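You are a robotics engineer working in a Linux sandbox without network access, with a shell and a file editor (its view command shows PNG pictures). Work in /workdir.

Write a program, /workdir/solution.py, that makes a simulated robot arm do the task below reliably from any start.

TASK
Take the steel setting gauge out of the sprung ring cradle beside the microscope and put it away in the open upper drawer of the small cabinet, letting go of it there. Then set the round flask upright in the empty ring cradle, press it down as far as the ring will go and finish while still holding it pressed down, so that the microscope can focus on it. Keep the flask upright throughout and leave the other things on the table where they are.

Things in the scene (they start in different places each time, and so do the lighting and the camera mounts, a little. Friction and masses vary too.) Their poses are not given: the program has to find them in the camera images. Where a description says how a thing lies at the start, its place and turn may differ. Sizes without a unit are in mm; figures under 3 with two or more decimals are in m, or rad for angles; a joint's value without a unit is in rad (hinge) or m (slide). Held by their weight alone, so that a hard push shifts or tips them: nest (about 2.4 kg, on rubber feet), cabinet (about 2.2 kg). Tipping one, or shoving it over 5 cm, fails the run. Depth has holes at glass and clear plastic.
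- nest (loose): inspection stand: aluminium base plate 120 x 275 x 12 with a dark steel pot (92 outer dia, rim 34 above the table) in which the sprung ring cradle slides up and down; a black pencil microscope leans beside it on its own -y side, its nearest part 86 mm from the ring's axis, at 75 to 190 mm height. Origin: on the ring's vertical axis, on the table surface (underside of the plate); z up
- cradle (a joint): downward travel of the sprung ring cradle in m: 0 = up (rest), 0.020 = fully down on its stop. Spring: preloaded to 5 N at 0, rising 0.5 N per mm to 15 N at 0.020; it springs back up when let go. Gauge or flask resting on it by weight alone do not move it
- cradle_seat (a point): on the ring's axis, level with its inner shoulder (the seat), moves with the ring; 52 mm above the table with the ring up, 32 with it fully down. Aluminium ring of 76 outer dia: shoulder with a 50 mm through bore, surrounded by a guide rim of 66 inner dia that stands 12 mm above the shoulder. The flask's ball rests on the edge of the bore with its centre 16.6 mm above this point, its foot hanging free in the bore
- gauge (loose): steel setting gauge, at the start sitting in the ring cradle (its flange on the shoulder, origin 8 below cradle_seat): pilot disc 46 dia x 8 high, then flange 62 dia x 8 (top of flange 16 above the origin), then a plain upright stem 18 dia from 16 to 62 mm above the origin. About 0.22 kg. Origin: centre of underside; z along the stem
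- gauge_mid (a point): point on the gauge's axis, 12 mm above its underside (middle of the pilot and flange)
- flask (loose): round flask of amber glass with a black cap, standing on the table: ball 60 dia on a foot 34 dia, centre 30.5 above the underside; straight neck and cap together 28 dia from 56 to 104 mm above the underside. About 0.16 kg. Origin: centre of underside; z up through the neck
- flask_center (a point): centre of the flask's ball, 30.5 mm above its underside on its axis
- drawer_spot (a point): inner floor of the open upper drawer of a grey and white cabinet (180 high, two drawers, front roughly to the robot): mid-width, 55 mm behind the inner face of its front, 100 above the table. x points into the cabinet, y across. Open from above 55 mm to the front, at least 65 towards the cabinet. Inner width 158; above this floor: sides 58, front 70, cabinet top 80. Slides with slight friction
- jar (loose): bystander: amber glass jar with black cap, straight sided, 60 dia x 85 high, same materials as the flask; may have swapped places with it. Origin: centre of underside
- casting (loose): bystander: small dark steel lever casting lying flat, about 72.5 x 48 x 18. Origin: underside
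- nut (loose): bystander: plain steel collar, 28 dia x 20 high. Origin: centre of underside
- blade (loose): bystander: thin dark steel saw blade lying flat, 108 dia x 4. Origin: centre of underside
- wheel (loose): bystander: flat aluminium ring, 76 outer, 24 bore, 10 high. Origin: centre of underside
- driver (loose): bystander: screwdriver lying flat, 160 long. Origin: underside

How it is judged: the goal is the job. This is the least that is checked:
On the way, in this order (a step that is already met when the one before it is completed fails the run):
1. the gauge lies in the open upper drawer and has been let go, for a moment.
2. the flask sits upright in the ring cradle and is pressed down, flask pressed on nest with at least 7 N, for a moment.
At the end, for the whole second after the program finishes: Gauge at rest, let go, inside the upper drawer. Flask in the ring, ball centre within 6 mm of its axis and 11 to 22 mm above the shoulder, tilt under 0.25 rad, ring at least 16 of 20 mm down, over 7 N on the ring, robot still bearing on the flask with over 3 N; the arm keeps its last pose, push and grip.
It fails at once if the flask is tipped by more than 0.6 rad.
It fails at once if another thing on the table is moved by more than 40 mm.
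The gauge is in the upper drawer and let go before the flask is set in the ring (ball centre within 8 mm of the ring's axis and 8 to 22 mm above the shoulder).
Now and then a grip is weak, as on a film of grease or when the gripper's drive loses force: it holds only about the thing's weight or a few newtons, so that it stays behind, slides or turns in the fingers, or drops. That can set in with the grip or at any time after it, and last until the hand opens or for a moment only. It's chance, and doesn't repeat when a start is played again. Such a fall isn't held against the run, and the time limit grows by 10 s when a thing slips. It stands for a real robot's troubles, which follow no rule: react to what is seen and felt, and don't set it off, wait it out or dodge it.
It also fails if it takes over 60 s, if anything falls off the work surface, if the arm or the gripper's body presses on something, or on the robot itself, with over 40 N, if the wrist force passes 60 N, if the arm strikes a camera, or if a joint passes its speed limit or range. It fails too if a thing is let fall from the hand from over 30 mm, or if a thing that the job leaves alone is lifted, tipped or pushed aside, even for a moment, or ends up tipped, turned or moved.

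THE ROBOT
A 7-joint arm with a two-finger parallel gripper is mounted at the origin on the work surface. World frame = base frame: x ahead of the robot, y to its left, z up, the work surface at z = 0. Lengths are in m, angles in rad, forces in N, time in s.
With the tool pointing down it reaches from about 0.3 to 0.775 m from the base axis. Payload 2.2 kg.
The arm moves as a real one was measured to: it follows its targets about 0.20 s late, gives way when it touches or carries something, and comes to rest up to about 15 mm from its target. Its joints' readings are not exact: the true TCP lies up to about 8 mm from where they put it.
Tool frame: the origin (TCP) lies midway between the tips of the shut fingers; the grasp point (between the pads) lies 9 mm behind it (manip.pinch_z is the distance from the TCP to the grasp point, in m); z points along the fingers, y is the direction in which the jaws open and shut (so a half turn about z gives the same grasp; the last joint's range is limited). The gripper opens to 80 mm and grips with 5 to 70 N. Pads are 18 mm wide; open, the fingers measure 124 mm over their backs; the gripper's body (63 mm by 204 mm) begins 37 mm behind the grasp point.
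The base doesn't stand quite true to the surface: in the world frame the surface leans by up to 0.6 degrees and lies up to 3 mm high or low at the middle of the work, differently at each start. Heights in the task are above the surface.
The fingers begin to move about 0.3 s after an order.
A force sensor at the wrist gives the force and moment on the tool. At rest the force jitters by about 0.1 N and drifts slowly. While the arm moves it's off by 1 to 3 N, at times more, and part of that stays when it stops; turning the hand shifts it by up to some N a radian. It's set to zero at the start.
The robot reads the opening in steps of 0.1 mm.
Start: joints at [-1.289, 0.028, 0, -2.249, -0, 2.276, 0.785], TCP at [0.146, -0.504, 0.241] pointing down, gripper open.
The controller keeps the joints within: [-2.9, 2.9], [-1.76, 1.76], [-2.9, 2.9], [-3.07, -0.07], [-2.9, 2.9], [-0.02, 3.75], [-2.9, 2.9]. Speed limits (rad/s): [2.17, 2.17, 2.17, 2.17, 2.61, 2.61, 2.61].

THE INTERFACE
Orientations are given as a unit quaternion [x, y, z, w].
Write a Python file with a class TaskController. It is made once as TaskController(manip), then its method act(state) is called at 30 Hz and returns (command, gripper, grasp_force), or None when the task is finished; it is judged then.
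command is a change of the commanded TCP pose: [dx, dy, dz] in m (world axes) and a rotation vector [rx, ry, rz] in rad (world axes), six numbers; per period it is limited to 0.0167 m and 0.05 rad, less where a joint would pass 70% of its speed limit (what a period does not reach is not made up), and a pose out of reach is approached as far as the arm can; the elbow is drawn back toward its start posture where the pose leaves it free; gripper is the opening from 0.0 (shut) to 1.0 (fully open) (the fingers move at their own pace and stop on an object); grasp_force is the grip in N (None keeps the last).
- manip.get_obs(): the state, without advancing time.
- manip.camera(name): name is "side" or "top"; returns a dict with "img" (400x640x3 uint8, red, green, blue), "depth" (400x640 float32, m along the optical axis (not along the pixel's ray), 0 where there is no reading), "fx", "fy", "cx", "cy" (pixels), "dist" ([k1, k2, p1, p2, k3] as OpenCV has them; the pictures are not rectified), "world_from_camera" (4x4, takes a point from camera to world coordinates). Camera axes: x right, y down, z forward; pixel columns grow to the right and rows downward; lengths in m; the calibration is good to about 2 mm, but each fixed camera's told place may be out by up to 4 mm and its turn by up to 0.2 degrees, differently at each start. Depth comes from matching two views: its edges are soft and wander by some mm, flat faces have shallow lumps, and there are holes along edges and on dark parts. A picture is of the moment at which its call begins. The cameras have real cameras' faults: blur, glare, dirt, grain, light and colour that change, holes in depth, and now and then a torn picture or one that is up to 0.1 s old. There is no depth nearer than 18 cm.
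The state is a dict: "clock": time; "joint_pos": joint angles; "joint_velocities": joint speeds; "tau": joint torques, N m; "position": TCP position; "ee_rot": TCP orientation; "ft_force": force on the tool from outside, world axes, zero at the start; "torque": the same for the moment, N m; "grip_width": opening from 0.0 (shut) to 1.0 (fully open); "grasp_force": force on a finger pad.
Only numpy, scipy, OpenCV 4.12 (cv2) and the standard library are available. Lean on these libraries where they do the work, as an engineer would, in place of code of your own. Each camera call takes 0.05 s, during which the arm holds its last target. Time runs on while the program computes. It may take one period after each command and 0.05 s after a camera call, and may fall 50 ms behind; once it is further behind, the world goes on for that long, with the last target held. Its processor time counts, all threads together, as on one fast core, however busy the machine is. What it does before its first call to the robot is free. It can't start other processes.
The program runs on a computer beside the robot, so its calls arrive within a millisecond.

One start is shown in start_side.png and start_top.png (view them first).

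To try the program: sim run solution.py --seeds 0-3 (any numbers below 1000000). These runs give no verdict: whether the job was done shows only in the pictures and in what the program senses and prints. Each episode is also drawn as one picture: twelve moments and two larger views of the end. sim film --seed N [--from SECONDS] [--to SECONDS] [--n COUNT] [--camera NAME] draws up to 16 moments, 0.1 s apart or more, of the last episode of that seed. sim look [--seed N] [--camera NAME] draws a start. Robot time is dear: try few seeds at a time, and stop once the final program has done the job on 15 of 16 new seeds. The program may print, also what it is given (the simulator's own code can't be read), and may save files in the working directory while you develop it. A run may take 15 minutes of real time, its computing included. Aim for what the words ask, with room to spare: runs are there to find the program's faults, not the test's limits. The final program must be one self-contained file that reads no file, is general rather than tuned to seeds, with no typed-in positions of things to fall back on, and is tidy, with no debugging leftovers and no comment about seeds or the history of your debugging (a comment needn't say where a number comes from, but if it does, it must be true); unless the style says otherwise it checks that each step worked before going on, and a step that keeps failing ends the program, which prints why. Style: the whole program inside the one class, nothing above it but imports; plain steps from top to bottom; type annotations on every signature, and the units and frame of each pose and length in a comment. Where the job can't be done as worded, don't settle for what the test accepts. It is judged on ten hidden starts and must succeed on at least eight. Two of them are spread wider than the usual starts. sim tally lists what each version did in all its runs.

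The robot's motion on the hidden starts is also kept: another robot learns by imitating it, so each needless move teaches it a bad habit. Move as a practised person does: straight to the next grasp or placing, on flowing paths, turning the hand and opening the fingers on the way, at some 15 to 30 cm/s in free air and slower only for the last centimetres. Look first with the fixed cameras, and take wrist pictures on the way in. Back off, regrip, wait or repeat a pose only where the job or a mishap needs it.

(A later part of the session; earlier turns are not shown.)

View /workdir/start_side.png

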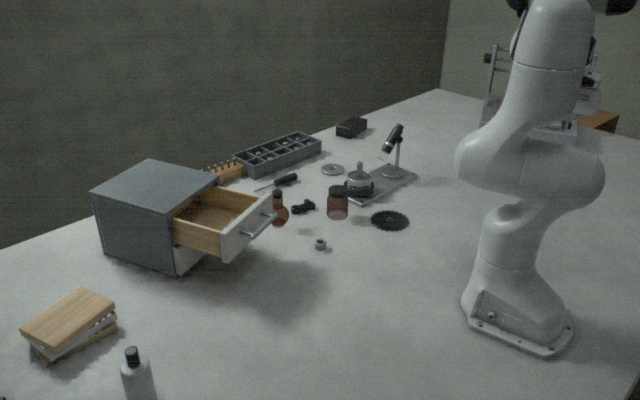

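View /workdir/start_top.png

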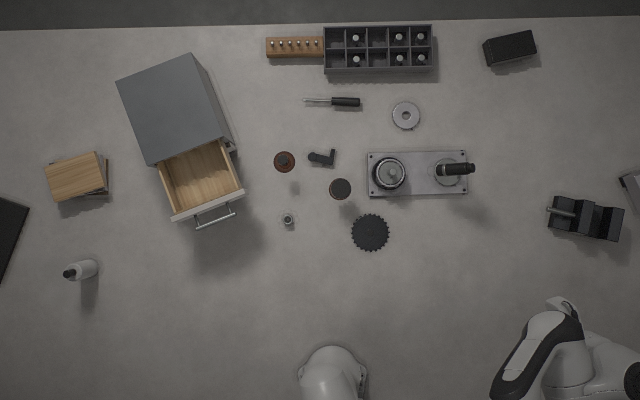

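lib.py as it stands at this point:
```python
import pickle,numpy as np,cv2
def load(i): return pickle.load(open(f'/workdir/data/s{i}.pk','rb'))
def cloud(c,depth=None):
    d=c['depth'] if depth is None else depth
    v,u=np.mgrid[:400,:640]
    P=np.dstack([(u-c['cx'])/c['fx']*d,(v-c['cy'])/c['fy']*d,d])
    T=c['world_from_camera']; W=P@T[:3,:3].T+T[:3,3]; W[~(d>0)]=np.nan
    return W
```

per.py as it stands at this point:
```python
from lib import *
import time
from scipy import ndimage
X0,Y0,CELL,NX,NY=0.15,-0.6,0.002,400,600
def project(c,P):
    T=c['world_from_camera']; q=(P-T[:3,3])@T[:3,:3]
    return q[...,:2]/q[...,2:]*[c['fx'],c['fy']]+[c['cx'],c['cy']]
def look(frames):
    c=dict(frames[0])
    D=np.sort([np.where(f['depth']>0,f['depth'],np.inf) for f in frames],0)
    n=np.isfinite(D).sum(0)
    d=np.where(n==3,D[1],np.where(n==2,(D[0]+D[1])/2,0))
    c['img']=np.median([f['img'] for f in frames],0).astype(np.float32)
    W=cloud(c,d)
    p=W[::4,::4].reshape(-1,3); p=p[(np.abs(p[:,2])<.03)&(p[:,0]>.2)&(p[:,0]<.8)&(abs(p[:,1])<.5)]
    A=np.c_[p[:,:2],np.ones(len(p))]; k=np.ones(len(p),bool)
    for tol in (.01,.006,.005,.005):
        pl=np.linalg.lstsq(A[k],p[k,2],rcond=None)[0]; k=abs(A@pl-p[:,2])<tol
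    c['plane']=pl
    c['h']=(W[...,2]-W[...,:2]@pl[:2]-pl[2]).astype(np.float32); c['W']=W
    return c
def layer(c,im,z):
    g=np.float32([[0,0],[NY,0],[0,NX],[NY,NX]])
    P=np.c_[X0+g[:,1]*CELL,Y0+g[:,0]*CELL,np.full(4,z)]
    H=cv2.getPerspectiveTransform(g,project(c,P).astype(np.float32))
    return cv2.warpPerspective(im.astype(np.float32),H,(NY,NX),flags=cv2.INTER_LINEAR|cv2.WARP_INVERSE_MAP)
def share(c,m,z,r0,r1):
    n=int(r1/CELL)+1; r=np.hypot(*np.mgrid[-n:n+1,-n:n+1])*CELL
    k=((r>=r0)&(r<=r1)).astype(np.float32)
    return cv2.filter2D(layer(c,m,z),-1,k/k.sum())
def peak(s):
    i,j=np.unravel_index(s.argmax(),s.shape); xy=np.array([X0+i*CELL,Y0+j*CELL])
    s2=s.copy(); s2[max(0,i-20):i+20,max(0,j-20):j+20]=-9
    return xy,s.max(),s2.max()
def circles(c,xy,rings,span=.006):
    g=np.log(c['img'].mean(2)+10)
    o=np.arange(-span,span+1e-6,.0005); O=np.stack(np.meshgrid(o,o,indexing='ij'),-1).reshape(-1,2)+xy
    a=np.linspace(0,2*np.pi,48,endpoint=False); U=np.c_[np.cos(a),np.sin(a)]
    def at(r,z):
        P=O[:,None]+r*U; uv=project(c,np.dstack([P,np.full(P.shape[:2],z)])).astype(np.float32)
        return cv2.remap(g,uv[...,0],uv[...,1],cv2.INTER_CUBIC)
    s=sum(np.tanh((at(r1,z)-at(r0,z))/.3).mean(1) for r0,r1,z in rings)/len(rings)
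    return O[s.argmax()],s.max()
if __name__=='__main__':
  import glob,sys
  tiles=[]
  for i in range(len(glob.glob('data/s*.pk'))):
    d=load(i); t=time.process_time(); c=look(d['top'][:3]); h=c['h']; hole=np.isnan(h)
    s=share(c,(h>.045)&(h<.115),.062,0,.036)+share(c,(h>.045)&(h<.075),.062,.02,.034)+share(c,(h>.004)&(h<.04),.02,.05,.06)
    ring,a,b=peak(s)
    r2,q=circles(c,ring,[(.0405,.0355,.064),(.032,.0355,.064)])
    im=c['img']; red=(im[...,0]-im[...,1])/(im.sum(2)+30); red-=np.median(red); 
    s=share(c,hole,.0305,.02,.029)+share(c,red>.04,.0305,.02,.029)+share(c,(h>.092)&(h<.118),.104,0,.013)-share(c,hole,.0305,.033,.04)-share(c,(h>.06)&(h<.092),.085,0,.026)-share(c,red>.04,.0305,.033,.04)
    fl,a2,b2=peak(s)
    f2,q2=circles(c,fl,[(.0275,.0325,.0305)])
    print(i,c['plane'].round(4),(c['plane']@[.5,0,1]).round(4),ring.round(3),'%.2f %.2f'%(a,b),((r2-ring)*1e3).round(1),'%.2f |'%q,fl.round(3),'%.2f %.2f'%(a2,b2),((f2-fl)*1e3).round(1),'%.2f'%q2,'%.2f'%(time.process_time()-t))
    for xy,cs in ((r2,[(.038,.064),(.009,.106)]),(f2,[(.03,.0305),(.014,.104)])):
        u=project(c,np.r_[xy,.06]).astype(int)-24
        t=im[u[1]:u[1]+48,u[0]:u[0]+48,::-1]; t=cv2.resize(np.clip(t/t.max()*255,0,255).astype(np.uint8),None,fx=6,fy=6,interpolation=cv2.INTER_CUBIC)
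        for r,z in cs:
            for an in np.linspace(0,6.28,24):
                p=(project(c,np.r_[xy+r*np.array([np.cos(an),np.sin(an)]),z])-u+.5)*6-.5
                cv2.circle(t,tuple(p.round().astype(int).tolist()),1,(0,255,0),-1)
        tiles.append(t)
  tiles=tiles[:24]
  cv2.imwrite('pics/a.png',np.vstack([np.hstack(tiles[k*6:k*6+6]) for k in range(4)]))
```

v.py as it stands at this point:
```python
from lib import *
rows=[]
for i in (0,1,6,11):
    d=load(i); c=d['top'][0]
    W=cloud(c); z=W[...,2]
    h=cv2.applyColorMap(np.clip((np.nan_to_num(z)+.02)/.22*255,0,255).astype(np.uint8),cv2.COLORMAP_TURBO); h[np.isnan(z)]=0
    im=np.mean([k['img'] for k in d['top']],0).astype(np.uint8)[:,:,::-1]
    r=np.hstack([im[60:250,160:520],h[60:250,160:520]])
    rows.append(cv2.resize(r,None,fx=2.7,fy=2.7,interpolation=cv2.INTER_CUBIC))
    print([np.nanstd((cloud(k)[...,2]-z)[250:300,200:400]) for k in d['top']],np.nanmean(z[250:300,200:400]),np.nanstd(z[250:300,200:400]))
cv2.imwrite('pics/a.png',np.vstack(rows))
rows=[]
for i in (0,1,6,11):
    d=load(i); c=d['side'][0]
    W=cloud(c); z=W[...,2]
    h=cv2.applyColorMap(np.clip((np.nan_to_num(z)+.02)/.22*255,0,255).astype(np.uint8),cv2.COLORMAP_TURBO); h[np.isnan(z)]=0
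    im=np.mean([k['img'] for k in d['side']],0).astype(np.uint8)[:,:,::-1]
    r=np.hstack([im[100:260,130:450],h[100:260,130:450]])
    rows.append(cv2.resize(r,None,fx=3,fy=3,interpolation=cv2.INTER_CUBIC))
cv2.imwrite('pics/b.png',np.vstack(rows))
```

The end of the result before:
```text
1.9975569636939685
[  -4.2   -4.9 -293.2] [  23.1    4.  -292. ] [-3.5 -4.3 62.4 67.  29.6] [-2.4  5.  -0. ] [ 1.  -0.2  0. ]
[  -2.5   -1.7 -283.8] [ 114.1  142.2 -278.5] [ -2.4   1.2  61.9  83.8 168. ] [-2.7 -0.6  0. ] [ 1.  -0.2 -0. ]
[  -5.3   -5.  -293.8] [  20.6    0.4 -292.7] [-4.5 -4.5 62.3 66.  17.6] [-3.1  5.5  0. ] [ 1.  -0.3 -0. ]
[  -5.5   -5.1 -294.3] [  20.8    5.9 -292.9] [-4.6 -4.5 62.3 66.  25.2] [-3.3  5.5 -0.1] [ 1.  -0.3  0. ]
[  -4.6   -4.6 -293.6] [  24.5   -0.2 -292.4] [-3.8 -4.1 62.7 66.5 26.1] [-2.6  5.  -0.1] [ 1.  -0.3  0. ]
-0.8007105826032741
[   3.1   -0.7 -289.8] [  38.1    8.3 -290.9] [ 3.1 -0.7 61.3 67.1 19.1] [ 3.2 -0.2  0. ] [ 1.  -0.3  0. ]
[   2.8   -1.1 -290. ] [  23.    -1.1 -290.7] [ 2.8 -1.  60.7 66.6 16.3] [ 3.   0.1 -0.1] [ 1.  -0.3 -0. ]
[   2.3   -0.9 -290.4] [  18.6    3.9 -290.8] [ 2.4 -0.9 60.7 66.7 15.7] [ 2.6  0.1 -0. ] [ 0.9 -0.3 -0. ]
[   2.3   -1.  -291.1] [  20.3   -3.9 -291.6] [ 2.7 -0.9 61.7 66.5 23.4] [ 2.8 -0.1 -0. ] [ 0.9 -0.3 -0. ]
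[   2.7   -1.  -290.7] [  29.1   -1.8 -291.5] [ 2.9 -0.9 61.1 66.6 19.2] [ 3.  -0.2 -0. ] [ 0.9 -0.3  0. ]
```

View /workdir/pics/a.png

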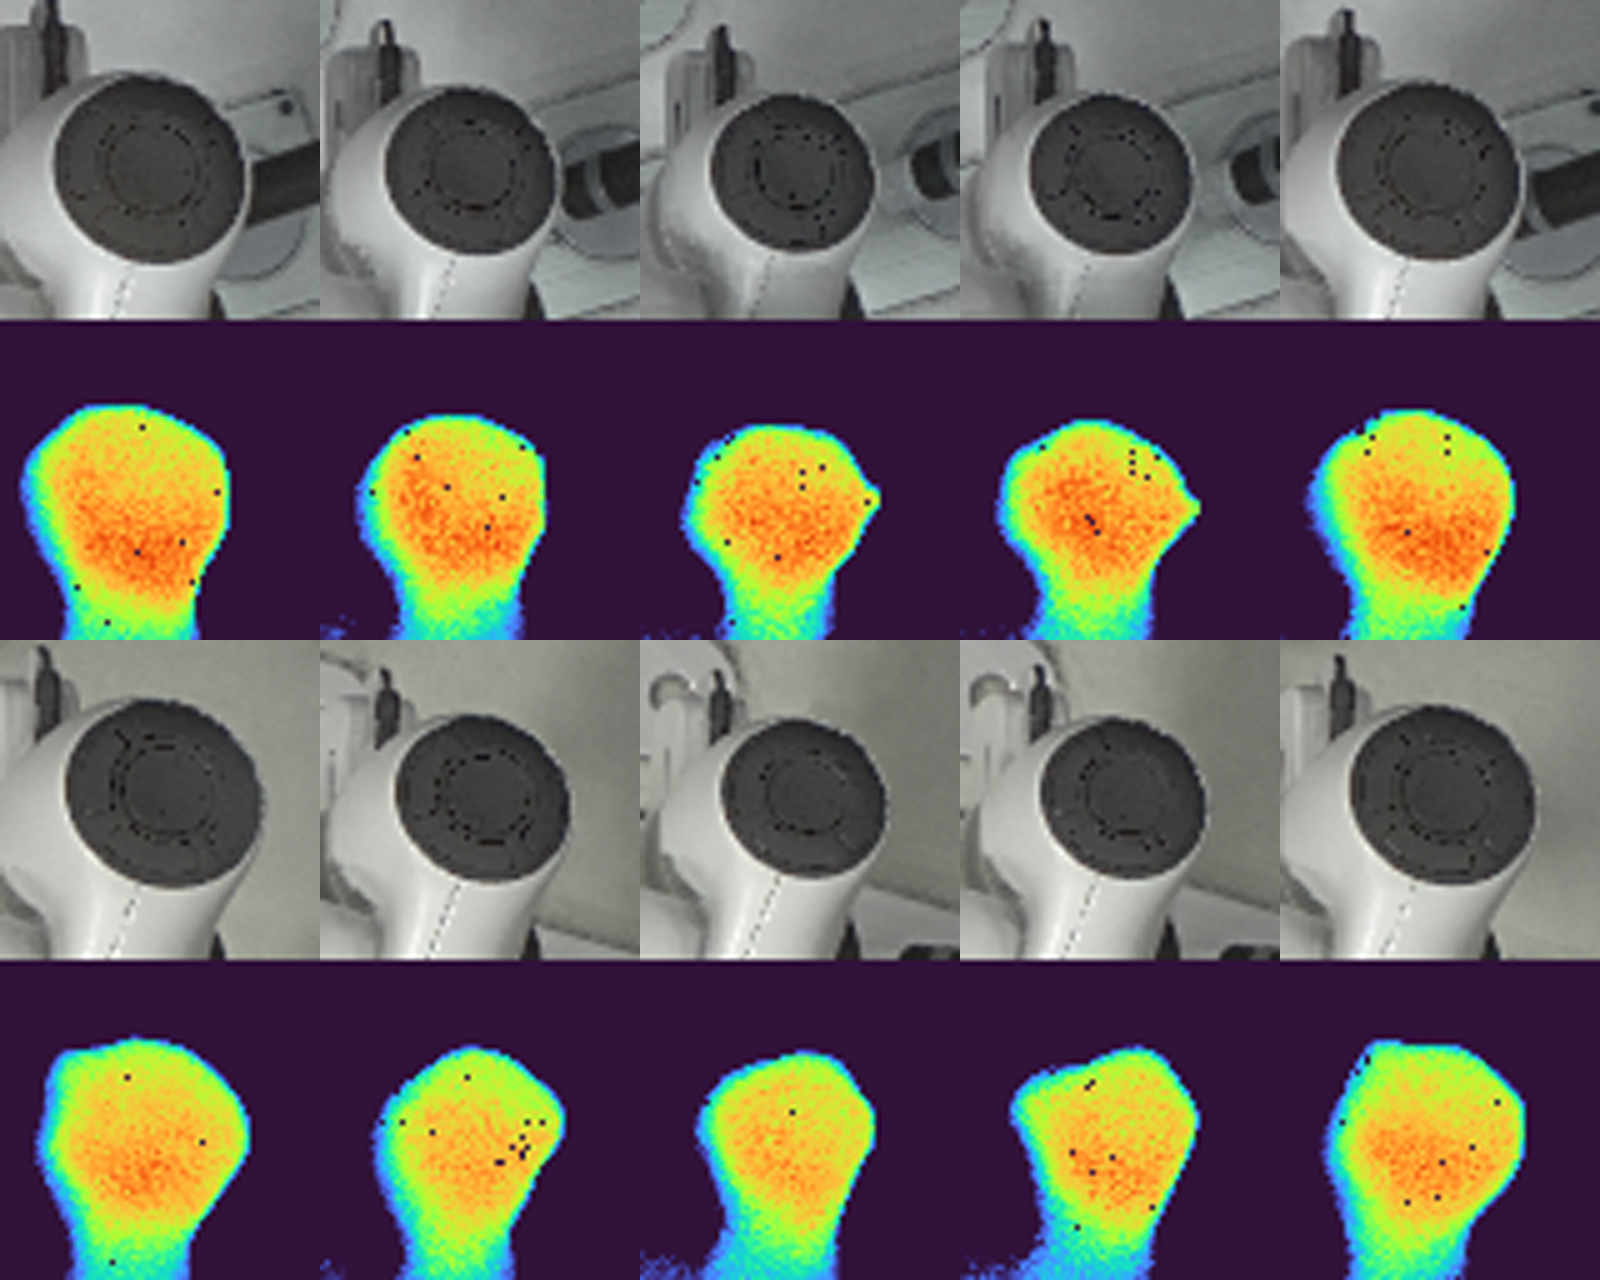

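```bash
cd /workdir; cat > lag.py <<'E'
import pickle,glob,numpy as np
from scipy import ndimage
for f in sorted(glob.glob('exp/*.pk')):
  log=pickle.load(open(f,'rb'))[0]
  t=np.array([l['clock'] for l in log]);c=np.array([l['c'] for l in log]);p=np.array([l['position'] for l in log]);k=t<6
  for tau in (.16,.18,.2,.22,.24):
    e=np.array([np.interp(t-tau,t,c[:,i]) for i in range(3)]).T-p
    print(tau,(e[k].std(0)*1e3).round(1),(abs(e[k]).max(0)*1e3).round(1))
  print([(round(l['clock'],2),round(l['grip_width']*80,1),round(l['grasp_force'])) for l in log if 15.2<l['clock']<16.5])
E
python3 lag.py
cat > solution.py <<'E'
from collections.abc import Callable, Generator
from typing import Any

import cv2
import numpy as np
from scipy import ndimage
from scipy.spatial.transform import Rotation


class TaskController:
    """Puts the gauge away in the drawer, then presses the flask down in the ring cradle.

    Lengths are in m, angles in rad, forces in N, times in s. The *table frame* is the world
    frame as the top camera sees it, with z measured from the work surface. The *arm frame* is
    the world frame as the joint readings give it. A *pose* is [x, y, z, yaw] of the TCP in the
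    table frame, fingers down; yaw is the direction of the jaws' travel, from x about z.
    """

    # The things: heights in m above the surface, diameters in m.
    RIM_Z = 0.064  # guide rim of the ring, up
    GAUGE_IN_RING_Z = 0.044  # underside of the gauge
    FLASK_IN_RING_Z = 0.038  # underside of the flask, ring up
    RING_TRAVEL = 0.020
    DRAWER_FLOOR_Z = 0.100
    CABINET_Z = 0.180
    BALL_Z, CAP_Z = 0.0305, 0.104  # centre of the flask's ball, top of its cap
    STEM_DIA, FLANGE_DIA, NECK_DIA = 0.018, 0.062, 0.028

    # The grips: TCP above the thing's underside in m, forces in N.
    GAUGE_GRIP_Z = 0.032
    FLASK_GRIP_Z = 0.069
    GRIP_FORCE = 50.0
    PRESS_FORCE = 23.0  # the spring gives 15 N at the stop

    # The robot: lengths in m, tool frame.
    STROKE = 0.080
    OPENING = 0.056  # jaws' opening round the stem or the neck
    PALM = 0.046  # from the TCP back to the gripper's body
    WRIST_CAP = 0.291  # from the TCP back to the dark cap on top of the wrist
    PERIOD, LAG = 1 / 30, 0.2  # s
    FAST, NEAR, SLOW = 0.27, 0.13, 0.05  # m/s
    TURN_RATE = 1.1  # rad/s
    TRIES = 4

    # The search grid: table frame, m; rows run along x and columns along y.
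    GRID_ORIGIN, CELL, GRID_SHAPE = np.array([0.2, -0.6]), 0.002, (350, 600)

    def __init__(self, manip: Any) -> None:
        self.manip = manip
        self.steps = self.job()
        self.state: dict = {}
        self.opening = self.STROKE  # ordered opening, m
        self.goal = np.zeros(4)  # pose that the hand is to have
        self.sent = np.zeros(4)  # commanded pose, arm frame
        self.trim = np.zeros(4)  # added to the command against sag and friction, m and rad
        self.trail: list[np.ndarray] = []  # recent [time, x, y, z, yaw] aimed at, arm frame
        self.offset = np.zeros(3)  # table frame minus arm frame near the hand, m
        self.offset_seen = np.zeros(3)  # its latest measurement, m
        self.sightings: list[np.ndarray] = []  # single measurements on this approach, m
        self.table_from_world = np.eye(4)
        self.obstacles = np.zeros((0, 3))  # points on the standing things, table frame, m

    def act(self, state: dict) -> tuple | None:
        self.state = state
        try:
            return next(self.steps, None)
        except RuntimeError as reason:
            print(f"Stopped: {reason}")
            return None

    # ------------------------------------------------------------------ the job

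    def job(self) -> Generator:
        self.goal = self.arm_pose()
        self.sent = self.goal.copy()

        # 1. Find the ring, the flask and the drawer: [x, y] in the table frame, m.
        ring, flask, spot, drawer_yaw = self.survey()

        # 2. Take the gauge from the ring and put it down in the drawer.
        grip = self.roomy_pose(ring, self.GAUGE_IN_RING_Z + self.GAUGE_GRIP_Z, self.goal[3])
        if not (yield from self.pick(grip, self.STEM_DIA)):
            raise RuntimeError("gauge pick")
        ring_offset = self.offset_seen
        if not (yield from self.stow(spot, drawer_yaw)):
            raise RuntimeError("gauge lost")

        # 3. Take the flask, set it in the ring and press it down.
        seat = np.array([*ring, self.FLASK_IN_RING_Z + self.FLASK_GRIP_Z, grip[3]])
        grip = self.roomy_pose(flask, self.FLASK_GRIP_Z, (self.goal[3] + seat[3]) / 2)
        if not (yield from self.pick(grip, self.NECK_DIA)):
            raise RuntimeError("flask pick")
        self.offset_seen = ring_offset
        if not (yield from self.press(seat)):
            raise RuntimeError("flask lost")
        print("Done: the gauge is in the drawer and the flask is held down in the ring.")

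    def pick(self, grip: np.ndarray, width: float) -> Generator:
        """Goes to the pose `grip` and closes on a part `width` m thick. True if it is held."""
        self.opening = self.OPENING
        self.sightings = []
        route = self.route(grip, rise=0.045, drop=0.065, hang=0.0)
        yield from self.follow(route + [(grip, self.NEAR * 0.7)], lambda: self.sight_wrist(grip))
        for _ in range(45):
            self.sight_wrist(grip)
            if len(self.sightings) >= 3 and np.linalg.norm((self.pose() - grip)[:3]) < 0.004:
                break
            yield self.command()
        self.forget(grip[:2], 0.035)
        self.opening = 0.0
        for _ in range(40):
            yield self.command(steer=self.width() > width + 0.012)
            if self.state["grasp_force"] > self.GRIP_FORCE / 2:
                break
        return self.holds(width) and self.state["grasp_force"] > self.GRIP_FORCE / 2

    def stow(self, spot: np.ndarray, yaw: float) -> Generator:
        """Carries the gauge to `spot` ([x, y], table frame, m) and lets go. True if it got there."""
        rest = np.array([*spot, self.DRAWER_FLOOR_Z + self.GAUGE_GRIP_Z, yaw])
        route = self.route(rest, rise=0.045, drop=0.085, hang=self.GAUGE_GRIP_Z + 0.02)
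        route += [(self.raised(rest, 0.025), self.NEAR), (self.raised(rest, -0.02), self.SLOW)]
        free: list[float] = []

        def landed_or_lost() -> bool:
            push = self.state["ft_force"][2]
            if np.linalg.norm((self.pose() - rest)[:2]) < 0.02 and self.pose()[2] > rest[2] + 0.035:
                free.append(push)
            landed = bool(free) and push - np.median(free) > 3.5
            return landed or self.pose()[2] < rest[2] - 0.007 or not self.holds(self.STEM_DIA)

        yield from self.follow(route, landed_or_lost)
        self.halt()
        if not self.holds(self.STEM_DIA):
            return False
        self.opening = self.OPENING
        for _ in range(40):
            yield self.command(steer=False)
            if self.width() > self.STEM_DIA + 0.012:
                return True
        raise RuntimeError("the fingers do not open")

    def press(self, seat: np.ndarray) -> Generator:
        """Carries the flask to the pose `seat` and presses. True once the ring is on its stop."""
        route = self.route(seat, rise=0.05, drop=0.055, hang=self.FLASK_GRIP_Z + 0.015)
        route += [(self.raised(seat, 0.025), self.NEAR * 0.7), (self.raised(seat, -0.02), self.SLOW)]
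        free: list[np.ndarray] = []

        def touched_or_lost() -> bool:
            force = self.state["ft_force"]
            if np.linalg.norm((self.pose() - seat)[:2]) < 0.02 and self.pose()[2] > seat[2] + 0.02:
                free.append(force)
            touched = bool(free) and force[2] - np.median(free, axis=0)[2] > 3.5
            return touched or not self.holds(self.NECK_DIA)

        yield from self.follow(route, touched_or_lost)
        if not self.holds(self.NECK_DIA):
            self.halt()
            return False
        zero = np.median(free, axis=0)
        heights: list[float] = []
        for _ in range(180):
            force = self.state["ft_force"] - zero
            self.goal[2] -= self.PERIOD * np.clip(0.005 * (self.PRESS_FORCE - force[2]), -0.02, self.SLOW)
            self.goal[:2] += self.PERIOD * 0.003 * (force[:2] - np.clip(force[:2], -1.5, 1.5))
            yield self.command(steer=False)
            heights = heights[-9:] + [self.pose()[2]]
            if abs(force[2] - self.PRESS_FORCE) < 2.5 and np.ptp(heights) < 0.0006:
                return self.holds(self.NECK_DIA)
        return False

    # ------------------------------------------------------------------ moving

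    def arm_pose(self) -> np.ndarray:
        """[x, y, z, yaw] of the TCP in the arm frame; m, rad."""
        jaws = Rotation.from_quat(self.state["ee_rot"]).apply([0, -1, 0])
        return np.array([*self.state["position"], (np.arctan2(jaws[1], jaws[0]) + 2) % (2 * np.pi) - 2])

    def pose(self) -> np.ndarray:
        return self.arm_pose() + [*self.offset_seen, 0]

    @staticmethod
    def raised(pose: np.ndarray, height: float) -> np.ndarray:
        return pose + [0, 0, height, 0]

    def width(self) -> float:
        return self.state["grip_width"] * self.STROKE

    def holds(self, width: float) -> bool:
        return width - 0.006 < self.width() < width + 0.008

    def command(self, steer: bool = True) -> tuple:
        """One period's order towards the goal; with `steer`, the arm's own error is trimmed out."""
        now = self.state["clock"]
        self.offset += np.clip(self.offset_seen - self.offset, -0.001, 0.001)
        aim = self.goal - [*self.offset, 0]
        self.trail = self.trail[-12:] + [np.array([now, *aim])]
        if steer:
            times, *columns = np.transpose(self.trail)
            due = np.array([np.interp(now - self.LAG, times, column) for column in columns])
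            self.trim += 2.5 * self.PERIOD * (due - self.arm_pose())
            self.trim = np.clip(self.trim, -0.02, 0.02)
        step = aim + self.trim - self.sent
        step /= max(1.0, np.linalg.norm(step[:3]) / 0.016, abs(step[3]) / 0.048)
        self.sent += step
        return [*step[:3], 0.0, 0.0, step[3]], self.opening / self.STROKE, self.GRIP_FORCE

    def halt(self) -> None:
        """Makes the present pose the goal."""
        self.goal = self.arm_pose() + [*self.offset, 0]
        self.trail = []

    def follow(self, route: list, watch: Callable[[], bool | None]) -> Generator:
        """Flows through (pose, speed in m/s) waypoints, or until `watch` says True."""
        poses = np.array([self.goal] + [pose for pose, _ in route])
        legs = np.diff(poses, axis=0)
        spans = np.linalg.norm(legs[:, :3], axis=1) / [speed for _, speed in route]
        knots = np.cumsum([0, *np.maximum(spans, np.abs(legs[:, 3]) / self.TURN_RATE) + 1e-6])
        times = np.arange(-0.2, knots[-1] + 0.21, 0.01)
        columns = [np.interp(times, knots, column) for column in poses.T]
        path = ndimage.gaussian_filter1d(columns, 10, mode="nearest", truncate=2.0).T
        start = self.manip.get_obs()["clock"] - self.PERIOD
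        index = 0
        while index < len(path) - 1 and not watch():
            index = min(round((self.state["clock"] - start) / 0.01), len(path) - 1)
            self.goal = path[index].copy()
            yield self.command()

    # ------------------------------------------------------------------ keeping clear

    def gaps(self, pose: np.ndarray, half_length: float, half_width: float, points: np.ndarray) -> np.ndarray:
        """Level distances in m from a rectangle that turns with the jaws to table-frame points."""
        cos, sin = np.cos(pose[3]), np.sin(pose[3])
        local = np.abs((points[:, :2] - pose[:2]) @ [[cos, -sin], [sin, cos]]) - [half_length, half_width]
        return np.linalg.norm(np.maximum(local, 0), axis=1) + np.minimum(local.max(axis=1), 0)

    def roomy_pose(self, xy: np.ndarray, z: float, yaw: float) -> np.ndarray:
        """The pose at `xy`, `z` (table frame, m) nearest to `yaw` that leaves the hand room."""
        reach = np.linalg.norm(self.obstacles[:, :2] - xy, axis=1)
        near = self.obstacles[(reach > 0.04) & (reach < 0.16)]
        by_fingers, by_body = near[near[:, 2] > z - 0.008], near[near[:, 2] > z + self.PALM - 0.015]

        def merit(pose: np.ndarray) -> float:
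            room = min(self.gaps(pose, 0.102, 0.032, by_body).min(initial=0.035),
                       self.gaps(pose, 0.05, 0.011, by_fingers).min(initial=0.025) + 0.01)
            return room - 0.004 * abs(pose[3] - yaw)

        yaws = np.arctan2(xy[1], xy[0]) + np.arange(-0.25, 3.2, 0.05)  # within the last joint's range
        return max((np.array([*xy, z, turn]) for turn in yaws), key=merit)

    def route(self, target: np.ndarray, rise: float, drop: float, hang: float) -> list:
        """Waypoints that go `rise` m straight up, then over everything to `drop` m above `target`.

        `hang` is how far a load may reach below the TCP, m.
        """
        first, last = self.raised(self.goal, rise), self.raised(target, drop)
        shares = np.linspace(0, 1, 21)
        poses = first + shares[:, None] * (last - first)
        points = self.obstacles
        for pose in poses:
            low = self.gaps(pose, 0.04 if hang else 0.05, 0.03 if hang else 0.011, points) < 0.015
            high = self.gaps(pose, 0.102, 0.032, points) < 0.02
            pose[2] = max(pose[2], points[low, 2].max(initial=0) + hang + 0.025,
                          points[high, 2].max(initial=0) - self.PALM + 0.025)
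        corners = [0]  # a string pulled taut over these heights
        while corners[-1] < len(poses) - 1:
            at = corners[-1]
            slopes = (poses[at + 1:, 2] - poses[at, 2]) / (shares[at + 1:] - shares[at])
            corners.append(at + 1 + int(np.argmax(slopes)))
        return [(first, self.NEAR)] + [(poses[i], self.FAST) for i in corners] + [(last, self.FAST * 0.7)]

    def forget(self, xy: np.ndarray, radius: float) -> None:
        """Drops the obstacle points within `radius` of `xy` (table frame, m)."""
        self.obstacles = self.obstacles[np.linalg.norm(self.obstacles[:, :2] - xy, axis=1) > radius]

    # ------------------------------------------------------------------ seeing

    def survey(self) -> tuple[np.ndarray, np.ndarray, np.ndarray, float]:
        """Ring, flask and drawer spot as [x, y] (table frame, m), and the yaw across the drawer."""
        view = self.look(level=True)
        ring, flask, drawer = self.find_ring(view), self.find_flask(view), self.find_drawer(view)
        if ring is None or flask is None or drawer is None:
            raise RuntimeError("not found")
        self.map_obstacles(view)
        return ring, flask, *drawer

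    def look(self, level: bool = False) -> dict:
        """The top camera's view as the median of three pictures; `level` sets the table frame."""
        shots = [self.manip.camera("top") for _ in range(3)]
        view = dict(shots[0])
        for key in ("img", "depth"):
            a, b, c = (shot[key] for shot in shots)
            view[key] = np.maximum(np.minimum(a, b), np.minimum(np.maximum(a, b), c)).astype(np.float32)
        if level:
            points = self.unproject(view, *np.mgrid[:400:5, :640:5]).reshape(-1, 3)
            points = points[(np.abs(points - [0.5, 0, 0]) < [0.3, 0.5, 0.03]).all(axis=1)]
            basis = np.column_stack([points[:, :2], np.ones(len(points))])
            flat = np.ones(len(points), bool)
            for tolerance in (0.01, 0.006, 0.005, 0.005):
                plane = np.linalg.lstsq(basis[flat], points[flat, 2], rcond=None)[0]
                flat = np.abs(basis @ plane - points[:, 2]) < tolerance
            self.table_from_world[2, [0, 1, 3]] -= plane
        view["points"] = self.unproject(view, *np.mgrid[:400, :640])
        view["height"] = view["points"][..., 2]
        return view

    def unproject(self, view: dict, rows: np.ndarray, columns: np.ndarray) -> np.ndarray:
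        """Table-frame points (m) of these pixels; NaN where there is no depth."""
        depth = view["depth"][rows, columns]
        depth = np.where(depth > 0, depth, np.nan)
        local = np.stack([(columns - view["cx"]) / view["fx"] * depth,
                          (rows - view["cy"]) / view["fy"] * depth, depth], axis=-1)
        camera = self.table_from_world @ view["world_from_camera"]
        return local @ camera[:3, :3].T + camera[:3, 3]

    def project(self, view: dict, points: np.ndarray) -> np.ndarray:
        """Pixels [column, row] of table-frame points (m)."""
        camera = np.linalg.inv(self.table_from_world @ view["world_from_camera"])
        local = points @ camera[:3, :3].T + camera[:3, 3]
        pixels = local[..., :2] / local[..., 2:] * [view["fx"], view["fy"]] + [view["cx"], view["cy"]]
        return pixels.astype(np.float32)

    def layer(self, view: dict, mask: np.ndarray, z: float) -> np.ndarray:
        """A picture mask laid on the search grid at the height `z` m."""
        corners = np.float32([[0, 0], [500, 0], [0, 300], [500, 300]])
        points = np.column_stack([self.GRID_ORIGIN + corners[:, ::-1] * self.CELL, np.full(4, z)])
        warp = cv2.getPerspectiveTransform(self.project(view, points), corners)
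        return cv2.warpPerspective(mask.astype(np.float32), warp, self.GRID_SHAPE[::-1])

    def cover(self, view: dict, mask: np.ndarray, z: float, inner: float, outer: float) -> np.ndarray:
        """For each grid cell, the share of a ring round it (radii and height in m) that is masked."""
        size = int(outer / self.CELL) + 1
        radius = np.hypot(*np.mgrid[-size:size + 1, -size:size + 1]) * self.CELL
        kernel = ((radius >= inner) & (radius <= outer)).astype(np.float32)
        return cv2.filter2D(self.layer(view, mask, z), -1, kernel / kernel.sum())

    def best_cell(self, score: np.ndarray) -> np.ndarray:
        """[x, y] of the highest score on the grid; table frame, m."""
        return self.GRID_ORIGIN + np.array(np.unravel_index(score.argmax(), score.shape)) * self.CELL

    @staticmethod
    def circle(xy: np.ndarray, z: float, radius: float) -> np.ndarray:
        """Points on a level circle; m."""
        angles = np.linspace(0, 2 * np.pi, 40, endpoint=False)
        return [*xy, z] + radius * np.column_stack([np.cos(angles), np.sin(angles), 0 * angles])

    def fit_edge(self, view: dict, dark: np.ndarray, bright: np.ndarray, span: float) -> tuple[np.ndarray, float]:
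        """The [x, y] shift (m, up to `span`) that best lays pairs of table-frame points across a
        dark-to-bright edge, and how well it does so, up to 1."""
        grey = cv2.cvtColor(view["img"], cv2.COLOR_RGB2GRAY).astype(np.float32) + 10
        best = np.zeros(3)
        for reach in (span, span / 5):
            steps = np.linspace(-reach, reach, 13)
            shifts = best + np.stack(np.meshgrid(steps, steps, [0]), axis=-1).reshape(-1, 3)
            low, high = (cv2.remap(grey, self.project(view, shifts[:, None] + side), None, cv2.INTER_LINEAR,
                                   borderMode=cv2.BORDER_REPLICATE) for side in (dark, bright))
            scores = np.tanh(np.log(high / low) / 0.5).mean(axis=1)
            best = shifts[scores.argmax()]
        return best[:2], float(scores.max())

    def find_ring(self, view: dict) -> np.ndarray | None:
        """The ring's axis, [x, y] in the table frame, m: a raised disc on a low plate."""
        height = view["height"]
        score = (self.cover(view, (height > 0.045) & (height < 0.115), 0.062, 0, 0.036)
                 + self.cover(view, (height > 0.045) & (height < 0.075), 0.062, 0.02, 0.034)
                 + self.cover(view, (height > 0.004) & (height < 0.04), 0.02, 0.05, 0.06))
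        xy = self.best_cell(score)
        dark = np.vstack([self.circle(xy, self.RIM_Z, radius) for radius in (0.032, 0.0405)])
        shift, fit = self.fit_edge(view, dark, np.tile(self.circle(xy, self.RIM_Z, 0.0355), (2, 1)), 0.007)
        return xy + shift if score.max() > 2.0 and fit > 0.2 else None

    def find_flask(self, view: dict) -> np.ndarray | None:
        """The standing flask's axis, [x, y] in the table frame, m: amber glass round a narrow cap."""
        height, image = view["height"], view["img"]
        redness = (image[..., 0] - image[..., 1]) / (image.sum(axis=2) + 30)
        glass = np.isnan(height) * 1.0 + (redness - np.median(redness[::4, ::4]) > 0.04)
        score = (self.cover(view, glass, self.BALL_Z, 0.02, 0.029)
                 - self.cover(view, glass, self.BALL_Z, 0.033, 0.04)
                 + self.cover(view, np.abs(height - self.CAP_Z) < 0.013, self.CAP_Z, 0, 0.013)
                 - self.cover(view, (height > 0.06) & (height < 0.092), 0.085, 0, 0.026))
        xy = self.best_cell(score)
        shift, fit = self.fit_edge(view, self.circle(xy, self.BALL_Z, 0.028), self.circle(xy, self.BALL_Z, 0.032), 0.005)
        return xy + shift if score.max() > 1.7 and fit > 0.3 else None

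    def plateau(self, view: dict, z: float) -> np.ndarray:
        """The largest level patch at the height `z`, as [x, y] points; table frame, m."""
        cells = (self.layer(view, np.abs(view["height"] - z) < 0.012, z) > 0.5).astype(np.uint8)
        cells = cv2.morphologyEx(cells, cv2.MORPH_CLOSE, np.ones((3, 3), np.uint8))
        cells = cv2.morphologyEx(cells, cv2.MORPH_OPEN, cv2.getStructuringElement(cv2.MORPH_ELLIPSE, (21, 21)))
        _, labels = cv2.connectedComponents(cells)
        largest = 1 + np.bincount(labels.ravel(), minlength=2)[1:].argmax()
        return self.GRID_ORIGIN + np.argwhere(labels == largest) * self.CELL

    def find_drawer(self, view: dict) -> tuple[np.ndarray, float] | None:
        """The middle of the drawer's opening ([x, y], table frame, m) and the yaw across it."""
        top, floor = self.plateau(view, self.CABINET_Z), self.plateau(view, self.DRAWER_FLOOR_Z)
        if min(len(top), len(floor)) * self.CELL ** 2 < 0.008:
            return None
        centre, _, degrees = cv2.minAreaRect(top.astype(np.float32))
        angles = np.radians(degrees) + np.arange(-3, 3) * np.pi / 2
        axes = np.column_stack([np.cos(angles), np.sin(angles)])
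        outward = axes[np.argmax(axes @ (floor.mean(axis=0) - centre))]
        across = np.array([outward[1], -outward[0]])
        relative = view["points"][(view["height"] > 0.15) & (view["height"] < 0.19)][:, :2] - centre
        along = relative[np.abs(relative @ across) < 0.05] @ outward
        middle = (floor.mean(axis=0) - centre) @ outward
        front = along[(along > middle) & (along < middle + 0.12)]
        if len(front) < 20:
            return None
        middle = (((top - centre) @ outward).max() + np.percentile(front, 10)) / 2
        return centre + middle * outward, np.arctan2(across[1], across[0])

    def map_obstacles(self, view: dict) -> None:
        """Keeps the highest point in each 8 mm square of everything that stands up, but the robot."""
        robot = cv2.dilate((view["height"] > 0.22).astype(np.uint8), np.ones((15, 15), np.uint8)) > 0
        points = view["points"][(view["height"] > 0.025) & ~robot]
        points = points[(np.hypot(points[:, 0], points[:, 1]) > 0.22) & (np.abs(points[:, 1]) < 0.7)]
        points = points[np.argsort(-points[:, 2])]
        squares = np.round(points[:, :2] / 0.008) @ [1000, 1]
        self.obstacles = points[np.unique(squares, return_index=True)[1]]

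    def sight_wrist(self, grip: np.ndarray) -> None:
        """On the way down to the pose `grip`, measures the arm frame's offset by the wrist's cap."""
        away = self.pose() - grip
        if len(self.sightings) >= 3 or np.linalg.norm(away[:2]) > 0.025 or away[2] > 0.09:
            return
        state = self.manip.get_obs()
        view = self.manip.camera("top")
        self.state = self.manip.get_obs()
        wrist = Rotation.from_quat(state["ee_rot"]) * Rotation.from_euler("z", np.pi / 4 - state["joint_pos"][6])

        def outline(margin: float) -> np.ndarray:
            """The cap's sloping oval edge, widened by `margin`; arm frame, m."""
            local = self.circle(np.zeros(2), 0, 1) * [0.032 + margin, 0.034 + margin, 0]
            local[:, 2] = 0.22 * local[:, 0] - self.WRIST_CAP + 0.003
            return state["position"] + wrist.apply(local)

        offset = np.array([0, 0, self.offset_seen[2]])
        offset[:2], fit = self.fit_edge(view, outline(-0.002) + offset, outline(0.002) + offset, 0.016)
        face = np.vstack([outline(-0.016), outline(-0.022)])
        columns, rows = np.clip(self.project(view, face + offset).round().astype(int), 0, [639, 399]).T
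        heights = self.unproject(view, rows, columns)[:, 2] - face[:, 2] - 0.003
        if fit < 0.35:
            return
        if np.isfinite(heights).sum() > 20:
            offset[2] = np.clip(np.nanmedian(heights), -0.015, 0.015)
        offset[:2] += self.fit_edge(view, outline(-0.002) + offset, outline(0.002) + offset, 0.005)[0]
        self.sightings.append(offset)
        if len(self.sightings) == 3:
            self.offset_seen = np.median(self.sightings, axis=0)
E
cat > off.py <<'E'
from lib import *
import glob,time,sys
from solution import TaskController as T
np.set_printoptions(precision=3,suppress=True,linewidth=200)
class M:
    def __init__(s,fr): s.fr=fr; s.i=0
    def camera(s,n): s.i+=1; return s.fr[s.i%len(s.fr)]
tiles=[]
for i in range(len(glob.glob('data/s*.pk'))):
    d=load(i); t=T(M(d['top'])); t.state=d['s']; t.goal=t.arm_pose(); t0=time.process_time()
    ring,flask,spot,dy=t.survey()[:4]; t1=time.process_time()
    g=t.roomy_pose(ring,.076,t.goal[3]); f=t.roomy_pose(flask,.069,(g[3]+dy)/2); t2=time.process_time()
    r=t.route(g,.0,.065,0); t3=time.process_time()
    print(i,t.goal[3].round(2),g,f,spot,round(dy,2),len(t.obstacles),np.array([t1-t0,t2-t1,t3-t2]))
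    im=np.zeros((400,560,3),np.uint8); px=lambda p:(int((.5-p[1])*500),int((.95-p[0])*500))
    for p in t.obstacles: cv2.circle(im,px(p),2,cv2.applyColorMap(np.uint8([[min(255,p[2]*1200)]]),cv2.COLORMAP_TURBO)[0,0].tolist(),-1)
    for p in (g,f,np.r_[spot,0,dy]):
        a=np.array([np.cos(p[3]),np.sin(p[3])]); b=np.array([-a[1],a[0]])
        cv2.polylines(im,[np.int32([px(p[:2]+u*.102*a+v*.0315*b) for u,v in((1,1),(1,-1),(-1,-1),(-1,1))])],True,(255,255,255))
    tiles.append(im)
tiles=tiles[-12:]
cv2.imwrite('pics/a.png',np.vstack([np.hstack(tiles[k*3:k*3+3]) for k in range(4)]))
E
python3 off.py
```

View /workdir/pics/a.png

```text
0.16 [5.8 6.2 4.7] [21.2 18.4 15.6]
0.18 [4.1 4.9 3.8] [16.1 13.9 11.8]
0.2 [3.  3.9 3.1] [11.4  9.7  8.1]
0.22 [3.3 3.7 2.4] [7.6 9.4 5.9]
0.24 [4.7 4.3 2. ] [12.8 13.8  5.9]
[(15.25, 80.0, 0), (15.28, 80.0, 0), (15.32, 80.0, 0), (15.35, 80.0, 0), (15.38, 80.0, 0), (15.42, 80.0, 0), (15.45, 80.0, 0), (15.48, 80.0, 0), (15.52, 80.0, 0), (15.55, 78.9, 0), (15.58, 76.6, 0), (15.62, 73.8, 0), (15.65, 70.8, 0), (15.68, 67.7, 0), (15.72, 64.3, 0), (15.75, 61.1, 0), (15.78, 57.9, 0), (15.82, 54.5, 0), (15.85, 51.1, 0), (15.88, 47.9, 0), (15.92, 44.6, 0), (15.95, 41.2, 0), (15.98, 38.0, 1), (16.02, 34.6, 2), (16.05, 31.4, 2), (16.08, 28.0, 2), (16.12, 24.8, 2), (16.15, 21.4, 2), (16.18, 18.1, 7), (16.22, 16.4, 37), (16.25, 16.3, 37), (16.28, 16.3, 37), (16.32, 16.3, 37), (16.35, 16.3, 37), (16.38, 16.3, 37), (16.42, 16.3, 37), (16.45, 16.3, 37), (16.48, 16.3, 37)]
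0.16 [7.1 4.7 4.5] [23.8 14.5 14.8]
0.18 [4.9 4.  3.7] [18.1 11.  11.1]
0.2 [3.3 3.9 3. ] [12.9  8.   7.3]
0.22 [3.  4.3 2.4] [ 8.1 10.7  5.2]
0.24 [4.5 5.2 2.1] [12.1 14.6  5.2]
[(15.24, 80.0, 0), (15.28, 80.0, 0), (15.31, 80.0, 0), (15.34, 80.0, 0), (15.38, 80.0, 0), (15.41, 80.0, 0), (15.44, 80.0, 0), (15.47, 80.0, 0), (15.51, 80.0, 0), (15.54, 78.9, 0), (15.57, 76.6, 0), (15.61, 73.8, 0), (15.64, 70.8, 0), (15.68, 67.7, 0), (15.71, 64.3, 0), (15.74, 61.1, 0), (15.78, 57.9, 0), (15.81, 54.5, 0), (15.84, 51.1, 0), (15.88, 47.9, 0), (15.91, 44.6, 0), (15.94, 41.2, 0), (15.97, 38.0, 0), (16.01, 34.6, 0), (16.04, 31.4, 0), (16.07, 28.0, 1), (16.11, 24.7, 0), (16.14, 21.4, 3), (16.18, 18.1, 6), (16.21, 17.1, 39), (16.24, 17.1, 39), (16.27, 17.1, 39), (16.31, 17.1, 39), (16.34, 17.1, 39), (16.38, 17.1, 38), (16.41, 17.1, 36), (16.44, 17.1, 35), (16.48, 17.1, 35)]
0 0.28 [ 0.62  -0.228  0.076  0.297] [ 0.592 -0.071  0.069  1.081] [0.53  0.222] 1.87 2715 [0.182 0.006 0.011]
1 0.28 [ 0.567 -0.166  0.076  0.265] [0.609 0.032 0.069 0.402] [0.591 0.197] 1.97 2648 [0.163 0.009 0.011]
2 0.28 [ 0.533 -0.222  0.076  0.306] [ 0.631 -0.103  0.069  1.138] [0.564 0.357] 1.97 2741 [0.149 0.006 0.011]
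3 0.28 [ 0.438 -0.214  0.076  0.296] [ 0.443 -0.103  0.069  0.872] [0.623 0.226] 1.97 2682 [0.152 0.005 0.01 ]
4 0.28 [ 0.519 -0.145  0.076  0.277] [0.574 0.024 0.069 1.092] [0.568 0.26 ] 1.92 2711 [0.156 0.006 0.008]
5 0.28 [ 0.557 -0.305  0.076  0.3  ] [ 0.61  -0.129  0.069  1.091] [0.612 0.366] 1.9 2711 [0.154 0.005 0.01 ]
6 0.28 [ 0.593 -0.308  0.076  0.272] [ 0.559 -0.061  0.069  0.641] [0.533 0.182] 2.05 2679 [0.149 0.005 0.008]
7 0.28 [ 0.625 -0.284  0.076  0.274] [ 0.622 -0.025  0.069  1.11 ] [0.503 0.252] 1.95 2763 [0.173 0.007 0.011]
8 0.28 [ 0.497 -0.239  0.076  0.301] [ 0.576 -0.004  0.069  1.092] [0.496 0.231] 1.91 2677 [0.154 0.005 0.009]
9 0.28 [ 0.585 -0.35   0.076  0.262] [ 0.565 -0.135  0.069  1.065] [0.519 0.35 ] 1.85 2699 [0.159 0.006 0.01 ]
10 0.28 [ 0.473 -0.367  0.076  0.289] [ 0.642 -0.072  0.069  1.138] [0.613 0.307] 1.95 2706 [0.172 0.005 0.009]
11 0.28 [ 0.606 -0.29   0.076  0.304] [ 0.385 -0.191  0.069  1.14 ] [0.631 0.243] 1.98 2699 [0.165 0.005 0.009]
12 0.28 [ 0.516 -0.144  0.076  0.279] [0.621 0.046 0.069 1.123] [0.614 0.382] 1.98 2704 [0.166 0.005 0.009]
13 0.28 [ 0.666 -0.159  0.076  0.266] [ 0.578 -0.001  0.069  1.148] [0.573 0.318] 2.03 2675 [0.175 0.007 0.012]
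```

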